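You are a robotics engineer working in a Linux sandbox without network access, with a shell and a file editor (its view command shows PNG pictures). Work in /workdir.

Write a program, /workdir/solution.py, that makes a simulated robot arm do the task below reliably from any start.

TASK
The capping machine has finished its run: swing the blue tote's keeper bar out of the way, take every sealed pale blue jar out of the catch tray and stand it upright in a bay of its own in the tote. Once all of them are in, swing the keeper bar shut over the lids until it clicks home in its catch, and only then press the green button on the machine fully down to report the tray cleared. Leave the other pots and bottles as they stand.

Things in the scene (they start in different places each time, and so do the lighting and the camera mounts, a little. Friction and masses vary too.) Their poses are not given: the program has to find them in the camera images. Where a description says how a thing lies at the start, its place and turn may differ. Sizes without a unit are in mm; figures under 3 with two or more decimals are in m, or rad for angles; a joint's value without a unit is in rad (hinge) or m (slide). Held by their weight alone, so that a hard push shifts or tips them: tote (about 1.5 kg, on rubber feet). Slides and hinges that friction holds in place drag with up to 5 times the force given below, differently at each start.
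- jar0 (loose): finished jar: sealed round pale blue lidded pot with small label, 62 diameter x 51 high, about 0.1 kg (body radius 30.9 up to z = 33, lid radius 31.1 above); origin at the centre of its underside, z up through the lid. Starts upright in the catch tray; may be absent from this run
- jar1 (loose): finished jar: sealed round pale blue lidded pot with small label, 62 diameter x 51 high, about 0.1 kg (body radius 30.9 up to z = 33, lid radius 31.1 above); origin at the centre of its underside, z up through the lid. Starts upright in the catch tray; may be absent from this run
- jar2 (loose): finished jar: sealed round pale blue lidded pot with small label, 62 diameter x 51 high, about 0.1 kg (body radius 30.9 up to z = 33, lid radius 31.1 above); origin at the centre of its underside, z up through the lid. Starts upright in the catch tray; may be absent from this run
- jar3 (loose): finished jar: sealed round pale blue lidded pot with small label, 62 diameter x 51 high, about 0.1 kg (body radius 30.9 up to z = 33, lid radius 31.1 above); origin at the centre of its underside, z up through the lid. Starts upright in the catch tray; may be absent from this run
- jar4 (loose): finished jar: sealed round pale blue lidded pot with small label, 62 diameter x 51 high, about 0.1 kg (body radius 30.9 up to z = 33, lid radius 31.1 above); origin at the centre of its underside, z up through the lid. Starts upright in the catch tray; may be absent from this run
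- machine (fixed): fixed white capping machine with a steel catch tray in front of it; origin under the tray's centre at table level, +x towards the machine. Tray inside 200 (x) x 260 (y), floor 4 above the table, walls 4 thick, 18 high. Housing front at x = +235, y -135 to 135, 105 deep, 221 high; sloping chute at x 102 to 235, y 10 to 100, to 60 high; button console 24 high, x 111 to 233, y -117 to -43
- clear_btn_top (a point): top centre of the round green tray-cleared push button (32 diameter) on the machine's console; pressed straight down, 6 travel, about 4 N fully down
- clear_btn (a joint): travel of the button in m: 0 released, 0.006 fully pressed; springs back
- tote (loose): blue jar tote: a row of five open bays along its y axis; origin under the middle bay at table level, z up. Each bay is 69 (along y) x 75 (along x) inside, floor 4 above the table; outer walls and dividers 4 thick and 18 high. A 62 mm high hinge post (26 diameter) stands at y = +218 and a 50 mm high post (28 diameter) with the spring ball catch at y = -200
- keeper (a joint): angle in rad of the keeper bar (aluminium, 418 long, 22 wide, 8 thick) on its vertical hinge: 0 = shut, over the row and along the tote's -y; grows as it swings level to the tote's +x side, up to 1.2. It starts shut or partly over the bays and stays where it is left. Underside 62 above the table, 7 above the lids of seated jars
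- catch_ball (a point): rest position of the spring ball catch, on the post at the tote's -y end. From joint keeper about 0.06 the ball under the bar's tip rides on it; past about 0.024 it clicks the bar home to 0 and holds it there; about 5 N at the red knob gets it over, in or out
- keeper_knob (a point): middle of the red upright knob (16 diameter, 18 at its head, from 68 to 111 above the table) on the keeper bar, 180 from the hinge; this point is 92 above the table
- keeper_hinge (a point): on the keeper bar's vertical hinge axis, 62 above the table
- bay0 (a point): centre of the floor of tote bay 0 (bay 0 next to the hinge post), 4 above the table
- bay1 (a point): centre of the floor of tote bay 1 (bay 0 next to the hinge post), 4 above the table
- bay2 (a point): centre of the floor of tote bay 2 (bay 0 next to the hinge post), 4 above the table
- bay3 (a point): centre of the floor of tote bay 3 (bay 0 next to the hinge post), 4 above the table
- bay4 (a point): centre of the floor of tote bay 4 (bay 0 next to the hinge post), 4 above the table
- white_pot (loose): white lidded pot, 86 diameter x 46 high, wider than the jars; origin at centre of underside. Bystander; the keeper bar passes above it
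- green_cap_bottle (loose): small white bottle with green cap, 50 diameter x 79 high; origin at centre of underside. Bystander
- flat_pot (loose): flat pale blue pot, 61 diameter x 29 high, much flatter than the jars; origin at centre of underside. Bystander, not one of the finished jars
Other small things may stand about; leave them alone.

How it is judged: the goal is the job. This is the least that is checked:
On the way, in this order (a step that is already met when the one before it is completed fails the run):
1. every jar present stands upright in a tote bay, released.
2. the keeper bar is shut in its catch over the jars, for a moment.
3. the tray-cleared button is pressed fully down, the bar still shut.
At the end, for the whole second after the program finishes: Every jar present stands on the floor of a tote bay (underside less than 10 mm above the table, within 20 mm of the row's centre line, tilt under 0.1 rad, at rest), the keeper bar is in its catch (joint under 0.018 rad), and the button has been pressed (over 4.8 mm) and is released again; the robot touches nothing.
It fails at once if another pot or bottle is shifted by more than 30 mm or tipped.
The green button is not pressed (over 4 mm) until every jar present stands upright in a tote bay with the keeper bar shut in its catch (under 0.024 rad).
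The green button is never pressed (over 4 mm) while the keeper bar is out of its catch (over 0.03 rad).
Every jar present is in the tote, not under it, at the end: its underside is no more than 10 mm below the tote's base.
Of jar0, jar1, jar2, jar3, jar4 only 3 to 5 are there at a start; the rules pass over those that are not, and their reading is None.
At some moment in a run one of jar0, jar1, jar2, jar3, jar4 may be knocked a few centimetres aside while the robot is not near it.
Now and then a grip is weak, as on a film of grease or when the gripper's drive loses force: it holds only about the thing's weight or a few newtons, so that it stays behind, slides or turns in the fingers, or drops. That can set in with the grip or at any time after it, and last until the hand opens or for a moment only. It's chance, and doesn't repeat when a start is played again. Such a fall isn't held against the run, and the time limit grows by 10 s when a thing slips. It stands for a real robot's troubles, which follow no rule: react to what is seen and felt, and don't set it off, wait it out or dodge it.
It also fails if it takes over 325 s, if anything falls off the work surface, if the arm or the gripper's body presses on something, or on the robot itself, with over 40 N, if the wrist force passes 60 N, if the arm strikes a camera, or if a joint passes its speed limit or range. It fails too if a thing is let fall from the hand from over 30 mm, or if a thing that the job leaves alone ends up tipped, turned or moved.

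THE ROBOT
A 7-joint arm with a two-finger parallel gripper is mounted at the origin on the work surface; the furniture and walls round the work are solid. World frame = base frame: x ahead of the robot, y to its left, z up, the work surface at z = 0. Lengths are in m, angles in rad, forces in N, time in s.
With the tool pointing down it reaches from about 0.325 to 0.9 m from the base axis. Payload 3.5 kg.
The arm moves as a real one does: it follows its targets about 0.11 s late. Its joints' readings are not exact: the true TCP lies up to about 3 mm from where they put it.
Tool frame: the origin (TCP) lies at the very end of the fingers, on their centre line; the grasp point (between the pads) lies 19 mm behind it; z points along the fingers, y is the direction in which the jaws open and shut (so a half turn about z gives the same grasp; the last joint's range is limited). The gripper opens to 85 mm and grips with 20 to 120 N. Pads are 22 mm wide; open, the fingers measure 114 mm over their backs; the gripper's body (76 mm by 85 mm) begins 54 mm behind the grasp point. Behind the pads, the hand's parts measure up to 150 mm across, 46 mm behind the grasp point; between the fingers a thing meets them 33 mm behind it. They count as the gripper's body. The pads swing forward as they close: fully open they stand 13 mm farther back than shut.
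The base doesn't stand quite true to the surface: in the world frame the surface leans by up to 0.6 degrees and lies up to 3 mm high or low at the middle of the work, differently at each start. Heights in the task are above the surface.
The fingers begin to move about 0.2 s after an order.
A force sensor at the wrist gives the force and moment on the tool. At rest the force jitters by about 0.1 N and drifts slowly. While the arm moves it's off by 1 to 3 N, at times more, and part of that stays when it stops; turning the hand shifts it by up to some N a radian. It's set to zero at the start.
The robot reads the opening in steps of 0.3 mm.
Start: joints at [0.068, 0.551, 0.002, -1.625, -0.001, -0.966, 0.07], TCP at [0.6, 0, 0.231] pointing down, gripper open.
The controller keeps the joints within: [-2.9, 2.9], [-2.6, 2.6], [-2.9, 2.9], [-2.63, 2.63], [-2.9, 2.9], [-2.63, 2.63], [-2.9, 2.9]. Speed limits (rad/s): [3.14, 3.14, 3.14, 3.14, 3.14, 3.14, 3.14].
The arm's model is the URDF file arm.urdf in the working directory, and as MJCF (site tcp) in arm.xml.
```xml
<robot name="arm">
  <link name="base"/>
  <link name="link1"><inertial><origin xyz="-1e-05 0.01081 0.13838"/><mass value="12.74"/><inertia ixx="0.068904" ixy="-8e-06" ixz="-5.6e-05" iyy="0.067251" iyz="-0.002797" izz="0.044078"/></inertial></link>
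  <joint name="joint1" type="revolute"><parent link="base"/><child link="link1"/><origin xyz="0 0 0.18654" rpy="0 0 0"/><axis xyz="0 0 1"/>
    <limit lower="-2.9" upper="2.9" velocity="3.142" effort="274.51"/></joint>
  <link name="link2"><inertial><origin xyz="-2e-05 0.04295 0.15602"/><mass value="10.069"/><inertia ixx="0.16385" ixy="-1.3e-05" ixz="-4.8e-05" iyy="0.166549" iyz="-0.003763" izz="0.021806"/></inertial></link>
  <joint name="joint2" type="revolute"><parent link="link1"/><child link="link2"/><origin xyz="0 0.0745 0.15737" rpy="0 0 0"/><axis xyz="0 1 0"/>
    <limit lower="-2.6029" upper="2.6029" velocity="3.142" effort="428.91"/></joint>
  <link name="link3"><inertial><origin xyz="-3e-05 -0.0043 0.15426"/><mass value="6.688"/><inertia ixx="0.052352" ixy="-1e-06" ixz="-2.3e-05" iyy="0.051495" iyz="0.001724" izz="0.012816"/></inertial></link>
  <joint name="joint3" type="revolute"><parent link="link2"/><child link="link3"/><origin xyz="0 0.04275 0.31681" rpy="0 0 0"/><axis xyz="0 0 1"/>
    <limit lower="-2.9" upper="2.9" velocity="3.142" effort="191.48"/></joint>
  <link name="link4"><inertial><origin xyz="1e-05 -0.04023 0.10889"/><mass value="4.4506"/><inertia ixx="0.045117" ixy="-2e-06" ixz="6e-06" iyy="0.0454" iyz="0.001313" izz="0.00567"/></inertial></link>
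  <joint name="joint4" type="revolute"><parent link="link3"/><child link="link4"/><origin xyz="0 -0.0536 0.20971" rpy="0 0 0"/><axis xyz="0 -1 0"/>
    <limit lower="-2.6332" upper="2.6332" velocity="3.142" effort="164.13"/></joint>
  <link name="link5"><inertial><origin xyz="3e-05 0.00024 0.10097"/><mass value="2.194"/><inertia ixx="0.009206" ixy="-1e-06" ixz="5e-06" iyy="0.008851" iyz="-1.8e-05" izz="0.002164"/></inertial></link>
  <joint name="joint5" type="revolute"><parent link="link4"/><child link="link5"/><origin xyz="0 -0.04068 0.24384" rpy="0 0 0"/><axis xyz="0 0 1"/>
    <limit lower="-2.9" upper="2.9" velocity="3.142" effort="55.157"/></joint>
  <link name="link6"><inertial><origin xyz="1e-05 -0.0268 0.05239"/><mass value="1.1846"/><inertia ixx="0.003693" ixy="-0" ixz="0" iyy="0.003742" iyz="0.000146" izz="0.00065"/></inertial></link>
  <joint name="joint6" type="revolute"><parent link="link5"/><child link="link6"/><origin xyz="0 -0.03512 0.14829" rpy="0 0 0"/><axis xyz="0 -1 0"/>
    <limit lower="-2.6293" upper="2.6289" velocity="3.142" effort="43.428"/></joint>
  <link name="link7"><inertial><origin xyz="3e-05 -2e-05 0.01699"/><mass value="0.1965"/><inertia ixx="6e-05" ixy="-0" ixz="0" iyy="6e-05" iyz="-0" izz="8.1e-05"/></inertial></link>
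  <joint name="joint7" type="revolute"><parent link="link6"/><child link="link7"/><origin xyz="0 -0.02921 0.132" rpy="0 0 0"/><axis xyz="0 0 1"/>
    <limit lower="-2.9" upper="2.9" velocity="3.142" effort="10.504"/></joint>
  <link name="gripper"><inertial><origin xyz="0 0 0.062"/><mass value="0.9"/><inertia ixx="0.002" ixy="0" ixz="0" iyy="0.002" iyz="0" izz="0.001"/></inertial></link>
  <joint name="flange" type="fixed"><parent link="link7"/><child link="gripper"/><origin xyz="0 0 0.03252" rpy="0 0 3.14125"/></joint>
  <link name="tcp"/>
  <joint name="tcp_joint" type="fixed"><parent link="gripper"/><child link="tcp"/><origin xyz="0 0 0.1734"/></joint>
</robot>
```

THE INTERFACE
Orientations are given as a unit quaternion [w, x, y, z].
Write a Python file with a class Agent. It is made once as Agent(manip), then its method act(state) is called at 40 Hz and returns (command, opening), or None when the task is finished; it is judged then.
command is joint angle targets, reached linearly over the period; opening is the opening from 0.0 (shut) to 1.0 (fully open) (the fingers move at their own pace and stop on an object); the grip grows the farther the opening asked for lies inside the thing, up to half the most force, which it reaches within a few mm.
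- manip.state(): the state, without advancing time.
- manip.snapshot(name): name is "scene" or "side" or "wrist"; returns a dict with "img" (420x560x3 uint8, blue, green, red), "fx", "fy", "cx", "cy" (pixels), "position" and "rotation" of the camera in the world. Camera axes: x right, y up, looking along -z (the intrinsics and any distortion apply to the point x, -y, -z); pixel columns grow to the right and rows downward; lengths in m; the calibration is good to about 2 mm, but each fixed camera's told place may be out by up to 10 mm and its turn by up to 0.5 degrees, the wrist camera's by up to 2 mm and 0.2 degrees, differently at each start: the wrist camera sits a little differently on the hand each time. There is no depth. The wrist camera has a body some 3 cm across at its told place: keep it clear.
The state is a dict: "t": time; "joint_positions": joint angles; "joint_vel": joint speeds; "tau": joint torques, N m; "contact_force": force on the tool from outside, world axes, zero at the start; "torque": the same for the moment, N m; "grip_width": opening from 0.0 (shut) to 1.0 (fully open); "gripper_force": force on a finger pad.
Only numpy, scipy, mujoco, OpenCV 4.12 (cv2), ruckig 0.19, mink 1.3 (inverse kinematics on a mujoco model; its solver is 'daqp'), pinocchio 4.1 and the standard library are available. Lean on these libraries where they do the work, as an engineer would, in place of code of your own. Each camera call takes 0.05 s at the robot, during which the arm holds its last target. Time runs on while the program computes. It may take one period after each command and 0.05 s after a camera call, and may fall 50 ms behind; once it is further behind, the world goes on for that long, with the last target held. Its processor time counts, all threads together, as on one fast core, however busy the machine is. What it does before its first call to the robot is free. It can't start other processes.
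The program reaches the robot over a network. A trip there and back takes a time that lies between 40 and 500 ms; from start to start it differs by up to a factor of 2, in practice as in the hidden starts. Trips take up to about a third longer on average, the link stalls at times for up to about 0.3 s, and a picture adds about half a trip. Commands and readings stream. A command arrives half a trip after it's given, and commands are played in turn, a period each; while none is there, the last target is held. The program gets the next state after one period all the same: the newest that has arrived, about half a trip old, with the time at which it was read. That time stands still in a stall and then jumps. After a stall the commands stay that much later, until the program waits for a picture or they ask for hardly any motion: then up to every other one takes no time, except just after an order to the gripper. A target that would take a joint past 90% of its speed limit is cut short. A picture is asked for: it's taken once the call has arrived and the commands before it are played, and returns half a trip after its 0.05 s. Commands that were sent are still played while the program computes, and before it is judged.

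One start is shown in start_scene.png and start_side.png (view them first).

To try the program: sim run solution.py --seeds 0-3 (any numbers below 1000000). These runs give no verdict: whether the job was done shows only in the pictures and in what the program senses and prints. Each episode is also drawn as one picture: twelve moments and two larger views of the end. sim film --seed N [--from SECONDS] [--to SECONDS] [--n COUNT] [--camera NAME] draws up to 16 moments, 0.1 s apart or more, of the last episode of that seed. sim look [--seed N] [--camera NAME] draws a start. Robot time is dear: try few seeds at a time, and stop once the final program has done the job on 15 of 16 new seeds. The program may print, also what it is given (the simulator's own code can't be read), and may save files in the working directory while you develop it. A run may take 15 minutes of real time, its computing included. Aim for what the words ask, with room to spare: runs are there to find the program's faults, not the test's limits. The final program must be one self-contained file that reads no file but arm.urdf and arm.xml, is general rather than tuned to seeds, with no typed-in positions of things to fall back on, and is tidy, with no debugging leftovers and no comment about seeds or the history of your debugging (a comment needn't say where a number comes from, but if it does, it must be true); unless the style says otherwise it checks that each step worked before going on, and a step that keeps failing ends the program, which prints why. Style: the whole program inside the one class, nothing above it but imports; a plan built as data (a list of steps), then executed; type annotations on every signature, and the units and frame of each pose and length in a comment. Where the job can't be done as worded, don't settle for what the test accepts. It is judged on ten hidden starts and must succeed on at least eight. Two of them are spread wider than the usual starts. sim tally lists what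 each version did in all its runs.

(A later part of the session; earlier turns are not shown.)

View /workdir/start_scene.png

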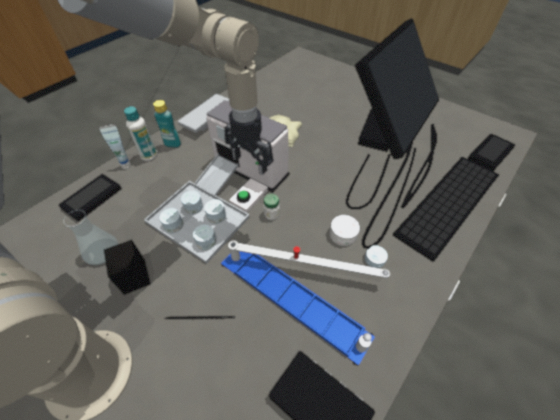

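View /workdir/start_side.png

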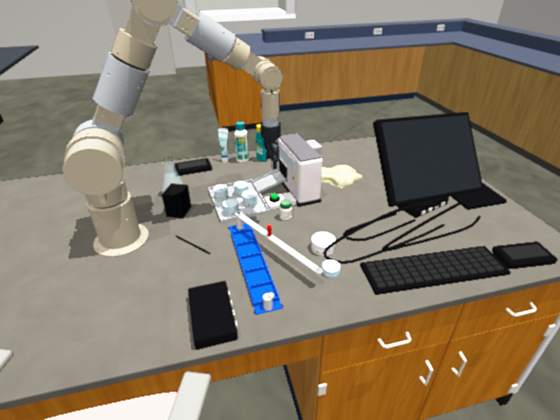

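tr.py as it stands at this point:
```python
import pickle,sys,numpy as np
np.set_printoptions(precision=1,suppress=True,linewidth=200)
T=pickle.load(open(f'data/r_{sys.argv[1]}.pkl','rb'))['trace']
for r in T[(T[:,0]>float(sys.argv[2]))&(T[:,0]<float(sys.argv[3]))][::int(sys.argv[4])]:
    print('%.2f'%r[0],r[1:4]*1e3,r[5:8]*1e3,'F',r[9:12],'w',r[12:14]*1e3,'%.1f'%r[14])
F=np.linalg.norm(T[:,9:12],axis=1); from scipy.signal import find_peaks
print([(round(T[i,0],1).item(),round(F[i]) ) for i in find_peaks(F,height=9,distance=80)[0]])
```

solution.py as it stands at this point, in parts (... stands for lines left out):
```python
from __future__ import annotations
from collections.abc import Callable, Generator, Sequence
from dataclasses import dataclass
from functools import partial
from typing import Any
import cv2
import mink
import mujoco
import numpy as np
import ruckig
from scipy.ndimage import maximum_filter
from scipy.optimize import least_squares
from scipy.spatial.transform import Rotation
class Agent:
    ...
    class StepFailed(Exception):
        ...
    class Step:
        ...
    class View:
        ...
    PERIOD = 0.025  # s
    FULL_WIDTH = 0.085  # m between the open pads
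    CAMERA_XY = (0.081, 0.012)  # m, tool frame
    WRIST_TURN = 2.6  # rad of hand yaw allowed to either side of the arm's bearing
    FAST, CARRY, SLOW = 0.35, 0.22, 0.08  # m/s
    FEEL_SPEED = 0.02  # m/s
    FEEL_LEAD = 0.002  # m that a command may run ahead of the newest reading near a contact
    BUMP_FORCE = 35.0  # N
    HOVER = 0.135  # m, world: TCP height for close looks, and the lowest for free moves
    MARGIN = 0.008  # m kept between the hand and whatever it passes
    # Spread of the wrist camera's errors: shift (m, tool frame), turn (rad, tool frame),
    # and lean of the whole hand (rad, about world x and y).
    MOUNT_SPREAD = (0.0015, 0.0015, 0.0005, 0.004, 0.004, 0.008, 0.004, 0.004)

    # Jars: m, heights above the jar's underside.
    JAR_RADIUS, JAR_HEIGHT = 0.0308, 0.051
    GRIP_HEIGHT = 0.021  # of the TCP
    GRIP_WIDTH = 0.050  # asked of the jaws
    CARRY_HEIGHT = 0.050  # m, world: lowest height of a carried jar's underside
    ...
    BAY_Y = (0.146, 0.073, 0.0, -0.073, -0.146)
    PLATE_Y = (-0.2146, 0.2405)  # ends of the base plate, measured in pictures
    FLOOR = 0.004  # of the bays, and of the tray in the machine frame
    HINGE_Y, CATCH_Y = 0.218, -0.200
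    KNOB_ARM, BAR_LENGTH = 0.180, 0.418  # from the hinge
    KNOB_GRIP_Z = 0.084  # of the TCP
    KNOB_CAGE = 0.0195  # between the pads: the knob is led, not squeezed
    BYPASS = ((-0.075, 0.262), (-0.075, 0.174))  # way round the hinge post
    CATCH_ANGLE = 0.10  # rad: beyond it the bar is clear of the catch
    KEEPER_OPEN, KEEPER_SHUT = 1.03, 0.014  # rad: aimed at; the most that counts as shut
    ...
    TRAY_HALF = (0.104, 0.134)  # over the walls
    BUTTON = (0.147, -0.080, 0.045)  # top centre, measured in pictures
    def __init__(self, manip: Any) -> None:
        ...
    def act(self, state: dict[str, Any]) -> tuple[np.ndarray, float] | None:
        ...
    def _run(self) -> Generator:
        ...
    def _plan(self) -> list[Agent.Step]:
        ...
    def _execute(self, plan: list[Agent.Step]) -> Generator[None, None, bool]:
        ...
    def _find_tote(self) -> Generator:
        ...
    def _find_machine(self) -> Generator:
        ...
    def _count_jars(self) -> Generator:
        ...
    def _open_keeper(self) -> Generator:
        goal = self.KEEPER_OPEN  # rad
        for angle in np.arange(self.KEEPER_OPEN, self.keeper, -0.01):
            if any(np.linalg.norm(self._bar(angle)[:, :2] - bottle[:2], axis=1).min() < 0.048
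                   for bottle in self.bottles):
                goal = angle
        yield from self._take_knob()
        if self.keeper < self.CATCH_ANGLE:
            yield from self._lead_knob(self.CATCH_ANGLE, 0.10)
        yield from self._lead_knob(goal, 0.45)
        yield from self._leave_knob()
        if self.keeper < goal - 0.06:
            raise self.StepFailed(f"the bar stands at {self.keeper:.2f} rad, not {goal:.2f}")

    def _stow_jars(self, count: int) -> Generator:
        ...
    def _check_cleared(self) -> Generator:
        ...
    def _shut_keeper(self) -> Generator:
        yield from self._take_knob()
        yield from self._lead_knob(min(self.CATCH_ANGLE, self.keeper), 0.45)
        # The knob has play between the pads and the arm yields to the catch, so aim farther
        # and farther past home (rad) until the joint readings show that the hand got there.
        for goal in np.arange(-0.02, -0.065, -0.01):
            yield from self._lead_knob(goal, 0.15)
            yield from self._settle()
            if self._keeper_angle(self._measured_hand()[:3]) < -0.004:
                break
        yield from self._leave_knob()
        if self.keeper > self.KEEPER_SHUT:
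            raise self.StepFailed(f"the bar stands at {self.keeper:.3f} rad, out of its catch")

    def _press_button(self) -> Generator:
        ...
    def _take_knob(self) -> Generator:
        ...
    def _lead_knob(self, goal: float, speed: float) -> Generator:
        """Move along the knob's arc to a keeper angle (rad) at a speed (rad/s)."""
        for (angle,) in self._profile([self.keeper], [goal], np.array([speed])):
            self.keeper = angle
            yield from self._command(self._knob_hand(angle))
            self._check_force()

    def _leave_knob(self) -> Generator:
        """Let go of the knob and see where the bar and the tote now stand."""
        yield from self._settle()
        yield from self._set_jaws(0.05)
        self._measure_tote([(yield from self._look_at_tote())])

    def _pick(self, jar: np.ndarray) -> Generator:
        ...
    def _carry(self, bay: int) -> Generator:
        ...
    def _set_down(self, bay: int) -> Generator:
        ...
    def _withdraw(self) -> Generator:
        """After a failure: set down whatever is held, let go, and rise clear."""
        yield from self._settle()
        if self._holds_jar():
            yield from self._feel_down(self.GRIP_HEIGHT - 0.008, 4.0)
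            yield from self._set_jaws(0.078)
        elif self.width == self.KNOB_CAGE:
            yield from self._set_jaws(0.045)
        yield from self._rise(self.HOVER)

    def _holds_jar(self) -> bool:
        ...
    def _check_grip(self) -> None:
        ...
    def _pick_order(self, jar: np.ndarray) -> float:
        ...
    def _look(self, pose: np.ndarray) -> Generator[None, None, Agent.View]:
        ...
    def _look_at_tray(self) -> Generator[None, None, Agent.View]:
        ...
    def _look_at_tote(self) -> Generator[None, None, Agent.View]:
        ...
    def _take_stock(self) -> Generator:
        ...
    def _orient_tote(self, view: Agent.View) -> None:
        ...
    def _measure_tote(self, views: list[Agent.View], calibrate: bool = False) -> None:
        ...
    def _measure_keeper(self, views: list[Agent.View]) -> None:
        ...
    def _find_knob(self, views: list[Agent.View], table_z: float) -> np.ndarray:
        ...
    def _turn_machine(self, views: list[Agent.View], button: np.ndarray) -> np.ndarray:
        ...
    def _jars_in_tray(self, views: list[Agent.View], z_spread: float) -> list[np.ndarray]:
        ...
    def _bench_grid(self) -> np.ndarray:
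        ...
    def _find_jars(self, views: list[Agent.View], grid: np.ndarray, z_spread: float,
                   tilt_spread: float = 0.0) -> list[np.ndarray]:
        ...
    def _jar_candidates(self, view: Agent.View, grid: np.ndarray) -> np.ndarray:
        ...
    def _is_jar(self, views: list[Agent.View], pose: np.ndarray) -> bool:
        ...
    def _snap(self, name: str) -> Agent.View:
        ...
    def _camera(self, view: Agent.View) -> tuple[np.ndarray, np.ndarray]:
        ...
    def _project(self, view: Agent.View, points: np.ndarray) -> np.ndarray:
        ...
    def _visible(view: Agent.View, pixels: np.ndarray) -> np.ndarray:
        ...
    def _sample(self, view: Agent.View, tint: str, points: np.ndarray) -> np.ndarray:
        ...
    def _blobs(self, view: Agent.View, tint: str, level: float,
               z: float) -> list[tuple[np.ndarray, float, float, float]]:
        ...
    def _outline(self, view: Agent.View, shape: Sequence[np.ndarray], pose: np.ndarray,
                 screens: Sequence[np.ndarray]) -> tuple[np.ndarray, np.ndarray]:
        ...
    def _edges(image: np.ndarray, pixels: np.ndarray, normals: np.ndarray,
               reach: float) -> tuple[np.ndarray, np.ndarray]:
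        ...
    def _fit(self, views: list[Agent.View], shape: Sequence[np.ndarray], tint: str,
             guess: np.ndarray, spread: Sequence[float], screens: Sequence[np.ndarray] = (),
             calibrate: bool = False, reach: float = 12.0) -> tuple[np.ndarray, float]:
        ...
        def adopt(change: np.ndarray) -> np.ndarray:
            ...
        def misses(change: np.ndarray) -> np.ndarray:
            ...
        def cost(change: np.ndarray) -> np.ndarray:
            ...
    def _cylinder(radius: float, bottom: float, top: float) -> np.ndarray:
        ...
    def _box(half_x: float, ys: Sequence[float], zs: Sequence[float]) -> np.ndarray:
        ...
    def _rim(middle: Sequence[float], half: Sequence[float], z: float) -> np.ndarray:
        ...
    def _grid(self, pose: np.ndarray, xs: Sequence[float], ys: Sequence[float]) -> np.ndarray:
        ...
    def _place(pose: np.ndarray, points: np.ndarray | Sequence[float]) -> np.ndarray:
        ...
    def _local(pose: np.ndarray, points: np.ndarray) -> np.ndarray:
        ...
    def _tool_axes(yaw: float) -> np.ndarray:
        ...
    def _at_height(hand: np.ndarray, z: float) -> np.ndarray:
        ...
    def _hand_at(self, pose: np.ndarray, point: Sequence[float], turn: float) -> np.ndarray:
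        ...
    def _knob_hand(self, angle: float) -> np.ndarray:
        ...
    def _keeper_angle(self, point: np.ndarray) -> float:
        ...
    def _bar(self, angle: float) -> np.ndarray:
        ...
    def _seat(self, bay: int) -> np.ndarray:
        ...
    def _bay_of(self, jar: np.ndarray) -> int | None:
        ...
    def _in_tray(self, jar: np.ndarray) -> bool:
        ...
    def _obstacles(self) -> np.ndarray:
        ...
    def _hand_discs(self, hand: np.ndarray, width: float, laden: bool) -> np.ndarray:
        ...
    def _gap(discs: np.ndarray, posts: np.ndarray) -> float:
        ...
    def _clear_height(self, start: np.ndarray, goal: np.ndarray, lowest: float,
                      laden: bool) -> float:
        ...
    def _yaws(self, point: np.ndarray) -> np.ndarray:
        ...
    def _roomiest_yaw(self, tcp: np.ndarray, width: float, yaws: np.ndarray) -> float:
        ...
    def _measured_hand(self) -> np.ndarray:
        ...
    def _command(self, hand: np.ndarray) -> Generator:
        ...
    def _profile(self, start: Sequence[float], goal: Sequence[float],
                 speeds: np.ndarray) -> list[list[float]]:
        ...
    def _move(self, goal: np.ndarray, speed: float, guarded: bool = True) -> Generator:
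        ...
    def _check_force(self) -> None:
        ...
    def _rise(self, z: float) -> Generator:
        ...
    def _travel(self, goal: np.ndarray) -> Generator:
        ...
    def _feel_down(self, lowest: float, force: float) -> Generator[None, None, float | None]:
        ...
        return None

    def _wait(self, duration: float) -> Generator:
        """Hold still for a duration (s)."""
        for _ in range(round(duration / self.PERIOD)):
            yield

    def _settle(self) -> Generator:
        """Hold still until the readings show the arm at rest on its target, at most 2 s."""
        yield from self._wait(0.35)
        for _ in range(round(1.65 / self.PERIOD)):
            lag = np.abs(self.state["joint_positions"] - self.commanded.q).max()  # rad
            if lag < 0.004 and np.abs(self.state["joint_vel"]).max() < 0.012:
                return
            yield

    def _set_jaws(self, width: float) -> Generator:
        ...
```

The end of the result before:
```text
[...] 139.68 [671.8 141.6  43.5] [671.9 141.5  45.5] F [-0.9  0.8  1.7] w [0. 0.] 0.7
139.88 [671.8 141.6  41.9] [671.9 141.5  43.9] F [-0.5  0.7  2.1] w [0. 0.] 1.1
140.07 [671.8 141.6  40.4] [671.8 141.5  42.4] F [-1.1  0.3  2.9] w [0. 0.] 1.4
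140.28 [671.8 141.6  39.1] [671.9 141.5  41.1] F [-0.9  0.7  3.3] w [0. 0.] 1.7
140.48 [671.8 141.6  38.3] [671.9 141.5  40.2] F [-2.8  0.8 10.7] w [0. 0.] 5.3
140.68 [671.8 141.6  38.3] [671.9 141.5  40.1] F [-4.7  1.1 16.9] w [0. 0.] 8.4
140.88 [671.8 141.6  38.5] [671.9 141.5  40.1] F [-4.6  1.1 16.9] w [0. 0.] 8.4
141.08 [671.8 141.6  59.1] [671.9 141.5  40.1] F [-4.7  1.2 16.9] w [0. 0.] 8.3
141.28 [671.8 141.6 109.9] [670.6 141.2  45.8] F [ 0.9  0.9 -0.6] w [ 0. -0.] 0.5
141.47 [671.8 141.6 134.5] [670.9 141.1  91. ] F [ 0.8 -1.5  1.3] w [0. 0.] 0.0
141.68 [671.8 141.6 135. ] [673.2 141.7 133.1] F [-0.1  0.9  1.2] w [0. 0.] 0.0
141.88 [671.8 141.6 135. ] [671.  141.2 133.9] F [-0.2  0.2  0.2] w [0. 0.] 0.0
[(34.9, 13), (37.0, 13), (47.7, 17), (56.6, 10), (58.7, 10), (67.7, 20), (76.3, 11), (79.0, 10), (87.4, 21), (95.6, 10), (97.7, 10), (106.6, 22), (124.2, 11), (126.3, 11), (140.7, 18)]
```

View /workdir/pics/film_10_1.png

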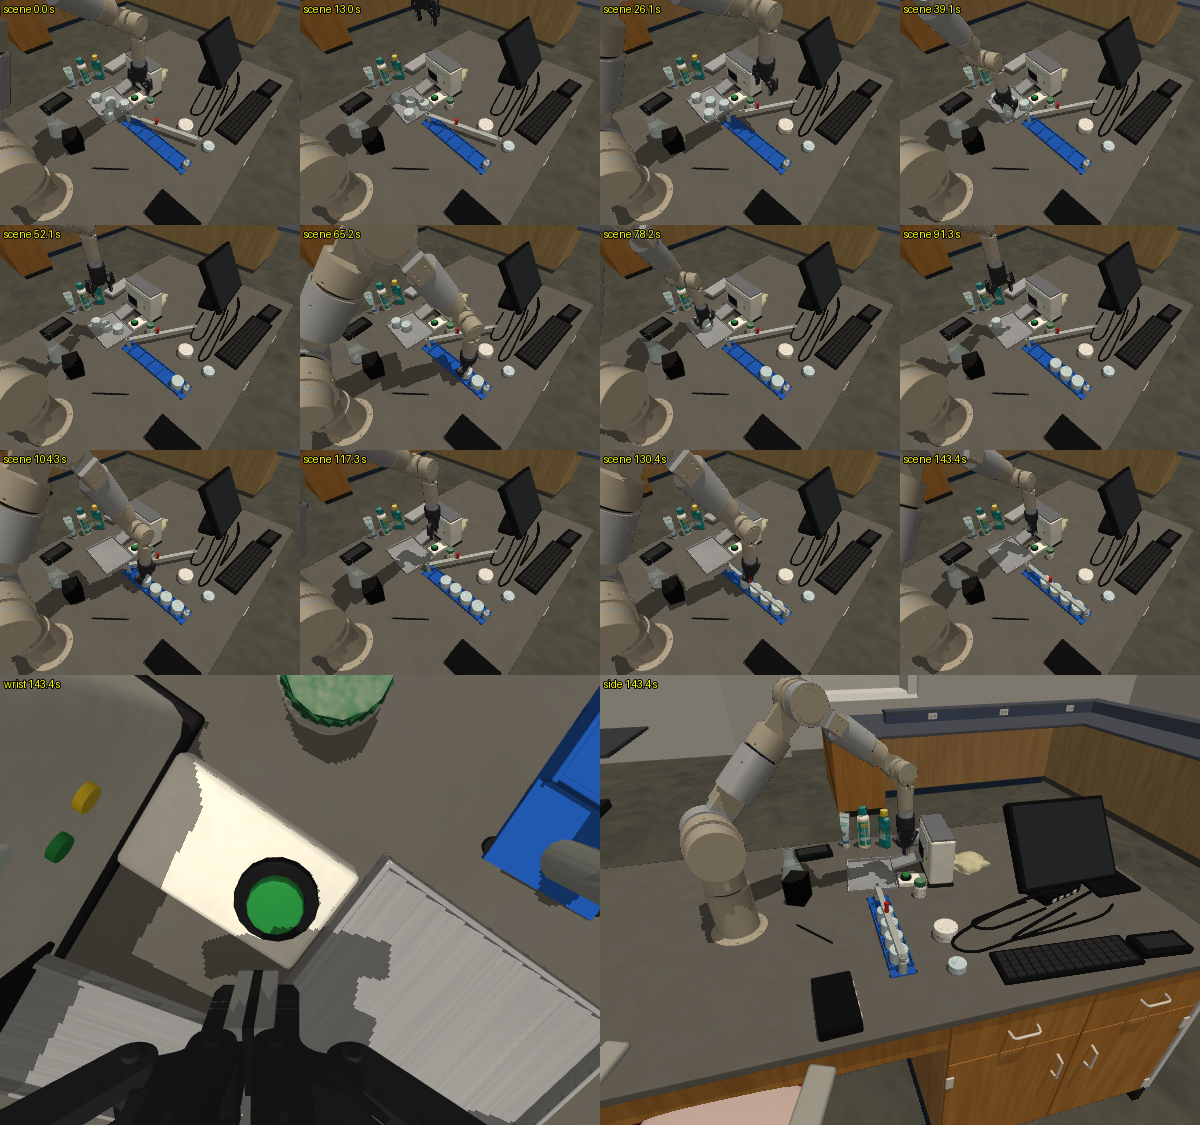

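```bash
cd /workdir; cat > ed.py <<'E'
s=open('solution.py').read()
def R(a,b):
    global s
    assert s.count(a)==1,(s.count(a),a)
    s=s.replace(a,b); open('solution.py','w').write(s)
def B(a,z,b):
    global s
    assert s.count(a)==1,(s.count(a),a)
    i=s.index(a); j=s.index(z,i); s=s[:i]+b+s[j:]; open('solution.py','w').write(s)
E
python3 - <<'E'
from ed import *
R("""            yield from self._lead_knob(self.CATCH_ANGLE, 0.10)
""","""            yield from self._cross_catch(self.CATCH_ANGLE)
""")
B("        # The knob has play between","        yield from self._leave_knob()","        yield from self._cross_catch(0.0)\n")
R('''    def _leave_knob(self)''','''    def _cross_catch(self, goal: float) -> Generator:
        """Force the bar over the catch, in or out, to a keeper angle (rad).

        The push would slide or tip the tote, so the hand grips the knob and bears down on it.
        The arm yields to the push, so it aims past the goal until the readings show it there.
        """
        way = 1.0 if goal > 0 else -1.0
        yield from self._settle()
        unloaded = self.state["contact_force"][2]  # N
        yield from self._set_jaws(self.KNOB_SQUEEZE)
        sink = 0.0  # m below the knob's grip height
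        for aim in (self.keeper, self.keeper, *(goal + way * np.arange(-0.02, 0.06, 0.012))):
            shortfall = self.HOLD_DOWN - (self.state["contact_force"][2] - unloaded)  # N
            sink = min(sink + shortfall / self.STIFFNESS, 0.008)
            yield from self._move(self._knob_hand(aim) - (0.0, 0.0, sink, 0.0), self.FEEL_SPEED)
            yield from self._settle(1.1)
            self.keeper = self._keeper_angle(self._measured_hand()[:3])
            if way * (self.keeper - goal) > -0.006:
                break
        yield from self._move(self._knob_hand(self.keeper), self.FEEL_SPEED)
        yield from self._set_jaws(self.KNOB_CAGE)

    def _leave_knob(self)''')
R("""    BYPASS =""","""    KNOB_SQUEEZE = 0.010  # asked of the jaws for a firm grip
    HOLD_DOWN = 18.0  # N on the knob while the bar crosses the catch
    BYPASS =""")
R("""    BUMP_FORCE = 35.0  # N
""","""    BUMP_FORCE = 38.0  # N
    STIFFNESS = 10e3  # N/m, roughly, of the arm pressing down
""")
R("elif self.width == self.KNOB_CAGE:","elif self.width in (self.KNOB_CAGE, self.KNOB_SQUEEZE):")
R('''    def _settle(self) -> Generator:
        """Hold still until the readings show the arm at rest on its target, at most 2 s."""
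        yield from self._wait(0.35)
        for _ in range(round(1.65 / self.PERIOD)):''','''    def _settle(self, longest: float = 2.0) -> Generator:
        """Hold still until the readings show the arm at rest on target, at most `longest` (s)."""
        yield from self._wait(0.35)
        for _ in np.arange(0.35, longest, self.PERIOD):''')
E
cat solution.py devtail.py > dev2.py; cat >> dev2.py <<'E'
    def _plan(s):
        return [s.Step('shut',s._shut_keeper,1),s.Step('open',s._open_keeper,1)]
E
sim run dev2.py --seeds 3;  grep -h -e KEEPER -e _measure_tote data/r_380079.log;  python3 tr.py 380079 22 52 14
```

```text
seed 3: ran (53.28 s, 0.43 s of it while the program computed)
  peaks (forces smoothed over 0.04 s; joint_speed as a share of its limit): {'wrist_N': 28.45, 'joint_speed': 0.59}
  printed:
    Done: 4 jars stowed, keeper bar shut, button pressed.
    log 380079
seed 3 drawn, picture: /workdir/pics/film_11_3.png
1 run
   2.7 KEEPER 0.4217 mount [0. 0. 0. 0. 0. 0. 0. 0.]
   2.7 _measure_tote #2 1 [ 507.3 -276.4    0.   -68.5    0.     0. ] d [1.4 0.1 0. ] sup 0.90 cpu 0.03
   2.7 KEEPER 0.4140 mount [0. 0. 0. 0. 0. 0. 0. 0.]
  10.8 _measure_tote #6 5 [ 508.5 -277.2   -3.7  -58.9   -0.7    3.5] d [ 1.3 -0.8 -3.7] sup 0.90 cpu 0.22
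  10.8 KEEPER 0.4126 mount [-1.4 -0.9 -0.  -1.8  3.8 -8.5  1.6 -3.4]
  19.7 KEEPER 0.4182 mount [-1.4 -0.9 -0.  -1.8  3.8 -8.5  1.6 -3.4]
  36.2 _measure_tote #14 1 [ 508.6 -277.4   -3.7  -59.5   -0.7    3.5] d [ 0.1 -0.2  0. ] sup 1.00 cpu 0.04
  36.2 KEEPER -0.0096 mount [-1.4 -0.9 -0.  -1.8  3.8 -8.5  1.6 -3.4]
  38.3 KEEPER -0.0026 mount [-1.4 -0.9 -0.  -1.8  3.8 -8.5  1.6 -3.4]
  51.7 _measure_tote #16 1 [ 508.4 -277.5   -3.7  -60.2   -0.7    3.5] d [-0.2 -0.1  0. ] sup 0.96 cpu 0.04
  51.7 KEEPER 1.0192 mount [-1.4 -0.9 -0.  -1.8  3.8 -8.5  1.6 -3.4]
22.01 [ 584.5 -228.4   80.5] [ 584.6 -228.4   80.6] F [ 0.1  0.1 -0.1] w [19.5 19.7] 0.0
22.36 [ 570.2 -233.1   80.5] [ 583.2 -228.1   80.1] F [-0.6  1.2  0. ] w [19.5 19.3] 0.0
22.71 [ 542.4 -238.6   80.5] [ 561.2 -235.2   80.6] F [ 1.2 -0.2  0.2] w [19.5 19.3] 0.4
23.06 [ 528.7 -239.7   80.5] [ 534.7 -239.5   81. ] F [-0.   0.7 -0.9] w [19.5 19.3] 0.3
23.41 [ 528.7 -239.7   80.5] [ 529.2 -239.9   80.8] F [ 0.8 -0.  -0.1] w [19.5 19.3] 0.3
23.76 [ 528.7 -239.7   80.5] [ 528.8 -239.9   80.7] F [0.9 0.1 0.2] w [10.  19.3] 0.3
24.11 [ 528.7 -239.7   80.5] [ 528.9 -239.9   80.9] F [-0.1  0.5  5.1] w [10.  13.9] 58.6
24.46 [ 528.7 -239.7   79.2] [ 528.9 -240.    80.8] F [-0.2  1.1  7.4] w [10.  13.9] 58.7
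24.81 [ 528.7 -239.7   79.1] [ 529.2 -240.    80.7] F [-0.9  2.9 16. ] w [10.  13.9] 59.9
25.16 [ 528.7 -239.7   78.9] [ 529.2 -240.    80.7] F [-0.9  2.9 15.9] w [10.  13.9] 59.9
25.51 [ 528.7 -239.7   78.9] [ 529.3 -240.    80.6] F [-0.9  3.3 17.8] w [10.  13.9] 60.0
25.86 [ 525.9 -239.7   78.9] [ 529.3 -240.    80.6] F [-0.7  3.2 18.5] w [10.  13.9] 60.1
26.21 [ 518.9 -239.7   78.9] [ 525.3 -240.1   80.5] F [ 0.8  3.4 21. ] w [10.  13.9] 60.5
26.56 [ 514.3 -239.7   78.8] [ 519.8 -240.2   80.5] F [ 3.3  3.5 18.2] w [10.  13.9] 60.1
26.91 [ 514.3 -239.7   78.8] [ 519.  -240.2   80.6] F [ 6.7  3.9 16.3] w [10.  13.9] 59.9
27.26 [ 514.3 -239.7   78.8] [ 519.  -240.2   80.6] F [ 6.6  3.8 16.2] w [10.  13.9] 59.9
27.61 [ 514.3 -239.7   78.8] [ 519.  -240.2   80.6] F [ 6.7  4.  16.3] w [10.  13.9] 59.9
27.96 [ 513.8 -239.7   78.8] [ 519.  -240.2   80.6] F [ 6.7  3.8 16.4] w [10.  13.9] 59.9
28.31 [ 512.1 -239.6   78.6] [ 518.5 -240.2   80.6] F [ 8.1  4.4 16.3] w [10.  13.9] 59.9
28.66 [ 512.1 -239.6   78.6] [ 518.  -240.2   80.6] F [ 8.7  4.2 16.2] w [10.  13.9] 59.9
29.01 [ 512.1 -239.6   78.6] [ 518.  -240.2   80.6] F [ 8.6  4.3 16.1] w [10.  13.9] 59.9
29.36 [ 512.1 -239.6   78.6] [ 518.  -240.2   80.6] F [ 8.6  4.2 16.2] w [10.  13.9] 59.9
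29.68 [ 510.9 -239.6   78.5] [ 518.  -240.2   80.6] F [ 8.7  4.3 16.2] w [10.  13.9] 59.9
30.06 [ 510.  -239.5   78.4] [ 516.1 -240.2   80.6] F [ 8.5  4.6 17.8] w [10.  13.9] 60.0
30.41 [ 510.  -239.5   78.4] [ 515.1 -240.2   80.5] F [ 6.5  4.3 19.2] w [10.  13.9] 60.2
30.76 [ 510.  -239.5   78.4] [ 515.1 -240.2   80.5] F [ 6.6  4.3 19.3] w [10.  13.9] 60.2
31.11 [ 510.  -239.5   78.4] [ 515.1 -240.2   80.5] F [ 6.6  4.4 19.5] w [10.  13.9] 60.2
31.46 [ 508.  -239.4   78.5] [ 514.5 -240.1   80.5] F [ 5.9  4.  19.9] w [10.  13.9] 60.2
31.81 [ 507.8 -239.4   78.5] [ 510.2 -239.9   80.4] F [ 1.3  3.3 21.3] w [10.  13.9] 60.4
32.16 [ 508.4 -239.4   79. ] [ 510.2 -239.9   80.4] F [ 1.4  3.4 21.5] w [10.  13.9] 60.4
32.51 [ 510.2 -239.5   80.4] [ 510.2 -239.9   80.5] F [ 0.5  2.6 13.1] w [10.  13.9] 59.6
32.86 [ 510.2 -239.5   80.4] [ 510.2 -239.9   80.6] F [1.1 1.5 2. ] w [19.5 15.6] 10.9
33.21 [ 510.2 -239.5   80.4] [ 509.6 -239.8   80.1] F [-0.1  0.2 -0.2] w [19.5 19.3] 0.0
33.56 [ 510.2 -239.5   80.4] [ 509.9 -239.7   80.2] F [ 0.  -0.2 -0. ] w [50.  19.3] 0.0
33.91 [ 510.2 -239.5   83.3] [ 510.  -239.6   80.2] F [ 0.   0.  -0.4] w [50.  49.9] 0.0
34.26 [ 510.2 -239.5  133.1] [ 508.8 -238.9   97. ] F [-0.4  0.  -2.5] w [50.  49.9] 0.0
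34.61 [ 510.2 -240.3  144. ] [ 510.5 -239.6  135.7] F [ 0.1  0.  -0.2] w [85.  49.9] 0.0
34.96 [ 509.8 -246.   208. ] [ 508.7 -240.5  158.9] F [0.4 1.1 0.7] w [85.  82.1] 0.0
35.31 [ 509.5 -252.3  278.5] [ 509.2 -247.   229.9] F [0.2 1.  1.8] w [85.  84.9] 0.0
35.66 [ 509.1 -257.8  339.9] [ 508.7 -253.3  300.4] F [ 0.6 -0.4  0.9] w [85.  84.9] 0.0
36.01 [ 509.1 -258.4  346.4] [ 508.9 -257.5  345.2] F [0.6 0.7 0.8] w [85.  84.9] 0.0
36.57 [ 509.1 -258.2  344. ] [ 509.1 -258.2  346.3] F [-0.2  0.3 -0.1] w [85.  84.9] 0.0
36.92 [ 509.1 -253.3  298.3] [ 509.5 -258.2  335.4] F [-0.8 -1.   1. ] w [85.  84.9] 0.0
37.27 [ 509.1 -247.   239.8] [ 509.1 -252.1  279.6] F [ 2.   0.1 -0.3] w [85.  84.9] 0.0
37.62 [ 509.  -241.   183.4] [ 509.4 -246.   220.9] F [ 0.7 -0.4 -0.3] w [85.  84.9] 0.0
37.97 [ 509.  -239.6  170. ] [ 508.8 -240.5  172.7] F [ 0.8  0.2 -1.2] w [85.  84.9] 0.0
38.52 [ 509.  -239.6  169.8] [ 509.3 -239.4  170. ] F [ 0.1 -0.2  0.1] w [85.  84.9] 0.0
38.87 [ 510.2 -239.7  129.7] [ 511.  -240.   164.6] F [-0.5 -1.1  1.7] w [85.  84.9] 0.0
39.22 [ 510.3 -239.7  122.4] [ 509.2 -239.1  123.6] F [ 0.4  0.1 -0.6] w [50.  84.9] 0.0
39.57 [ 510.3 -239.7   98. ] [ 511.1 -240.   117.3] F [ 0.8 -0.1  0.1] w [50.  56.3] 0.0
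39.92 [ 510.3 -239.7   80.6] [ 510.1 -239.5   88.8] F [-0.  -0.3 -0.4] w [50.  49.9] 0.0
40.27 [ 510.3 -239.7   80.4] [ 510.6 -239.7   80.6] F [ 0.   0.1 -0.1] w [19.5 49.9] 0.0
40.62 [ 510.3 -239.7   80.4] [ 510.3 -239.7   80.5] F [-0.3 -0.2 -0.2] w [19.5 19.7] 0.0
40.97 [ 510.3 -239.7   80.4] [ 510.3 -239.7   80.5] F [-0.  -0.1 -0.1] w [10.  19.3] 0.0
41.32 [ 510.3 -239.7   80.4] [ 510.2 -239.7   80.7] F [-0.1  0.5  2.1] w [10.  13.9] 58.5
41.67 [ 510.3 -239.7   80.3] [ 510.3 -239.7   80.7] F [-0.8  0.7  3.3] w [10.  13.9] 58.7
42.02 [ 510.3 -239.7   79. ] [ 510.3 -239.8   80.6] F [-1.9  2.1  9.1] w [10.  13.9] 59.3
42.37 [ 510.3 -239.7   79. ] [ 510.3 -239.8   80.5] F [-2.7  2.9 14. ] w [10.  13.9] 59.7
42.72 [ 510.3 -239.7   78.6] [ 510.3 -239.8   80.5] F [-3.1  3.2 15.1] w [10.  13.9] 59.8
43.07 [ 510.3 -239.7   78.6] [ 510.3 -239.8   80.4] F [-3.4  3.5 17.3] w [10.  13.9] 60.0
43.42 [ 514.  -239.8   78.6] [ 510.3 -239.8   80.4] F [-3.8  4.1 19.4] w [10.  13.9] 60.5
43.77 [ 521.  -239.9   78.5] [ 512.5 -239.9   80.4] F [-9.9  6.2 26.6] w [10.  13.9] 61.4
44.12 [ 525.1 -240.    78.5] [ 523.6 -240.1   80.5] F [-1.   6.9 20.2] w [10.  13.9] 60.5
44.47 [ 525.2 -240.    78.5] [ 525.7 -240.1   80.5] F [-1.2  7.2 20.4] w [10.  13.9] 60.5
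44.82 [ 526.4 -240.    78.6] [ 525.7 -240.1   80.5] F [-1.1  7.3 20.2] w [10.  13.9] 60.5
45.17 [ 527.3 -239.9   78.7] [ 527.5 -240.    80.6] F [-1.1  6.9 18.7] w [10.  13.9] 60.4
45.52 [ 527.3 -239.9   78.8] [ 527.7 -240.    80.6] F [-1.2  6.8 18.7] w [10.  13.9] 60.4
45.87 [ 527.7 -239.9   80.5] [ 527.7 -240.    80.6] F [-0.7  6.2 16.4] w [10.  13.9] 60.1
46.22 [ 527.7 -239.9   80.5] [ 527.7 -239.9   80.7] F [ 0.   5.  10.6] w [19.5 13.9] 59.5
46.57 [ 533.9 -239.6   80.5] [ 526.9 -240.7   80.3] F [-0.5 -0.5 -0.7] w [19.5 19.3] 0.0
46.92 [ 560.8 -235.7   80.5] [ 541.9 -239.3   80.5] F [-0.4  0.1  0.2] w [19.5 19.3] 0.4
47.27 [ 587.9 -227.3   80.6] [ 569.5 -233.6   80. ] F [-0.3 -0.5  1.7] w [19.5 19.3] 0.4
47.62 [ 613.3 -214.9   80.6] [ 596.  -223.8   79.8] F [-1.4 -0.4 -0.7] w [19.5 19.3] 0.4
47.97 [ 636.4 -198.5   80.7] [ 620.6 -210.    79.7] F [-0.1 -1.2 -0. ] w [19.5 19.3] 0.4
48.32 [ 656.7 -178.8   80.8] [ 642.8 -192.5   79.5] F [-0.9  0.2  0.2] w [19.5 19.3] 0.4
48.67 [ 669.6 -162.3   80.8] [ 662.  -171.8   79.4] F [-0.6 -1.2  0.4] w [19.5 19.3] 0.4
49.02 [ 670.  -161.7   80.8] [ 669.5 -161.6   80.2] F [-0.2 -0.3 -0.3] w [19.5 19.3] 0.1
49.37 [ 670.  -161.7   80.8] [ 669.7 -161.7   80.3] F [-0.3 -0.  -0.4] w [50.  19.3] 0.2
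49.72 [ 670.  -161.7   80.9] [ 670.2 -161.5   80.9] F [ 0. -0.  0.] w [50.  49.2] 0.0
50.07 [ 670.  -161.7  122.6] [ 668.8 -161.2   84.4] F [-1.   0.5 -1.4] w [50.  49.9] 0.0
50.42 [ 669.  -163.1  137.8] [ 672.3 -162.   136.7] F [ 0.2 -0.2  1.4] w [85.  49.9] 0.0
50.77 [ 637.5 -206.   226.7] [ 661.6 -169.   151. ] F [-0.5  0.  -2.4] w [85.  68.9] 0.0
51.12 [ 599.3 -257.8  334.3] [ 623.  -224.4  266.5] F [-2.6  0.2  1.5] w [85.  84.9] 0.0
51.47 [ 595.  -263.7  346.4] [ 595.4 -263.7  346.6] F [ 0.7 -0.1  0.4] w [85.  84.9] 0.0
[(26.1, 22), (29.1, 19), (31.6, 24), (43.8, 29), (46.1, 12)]
```

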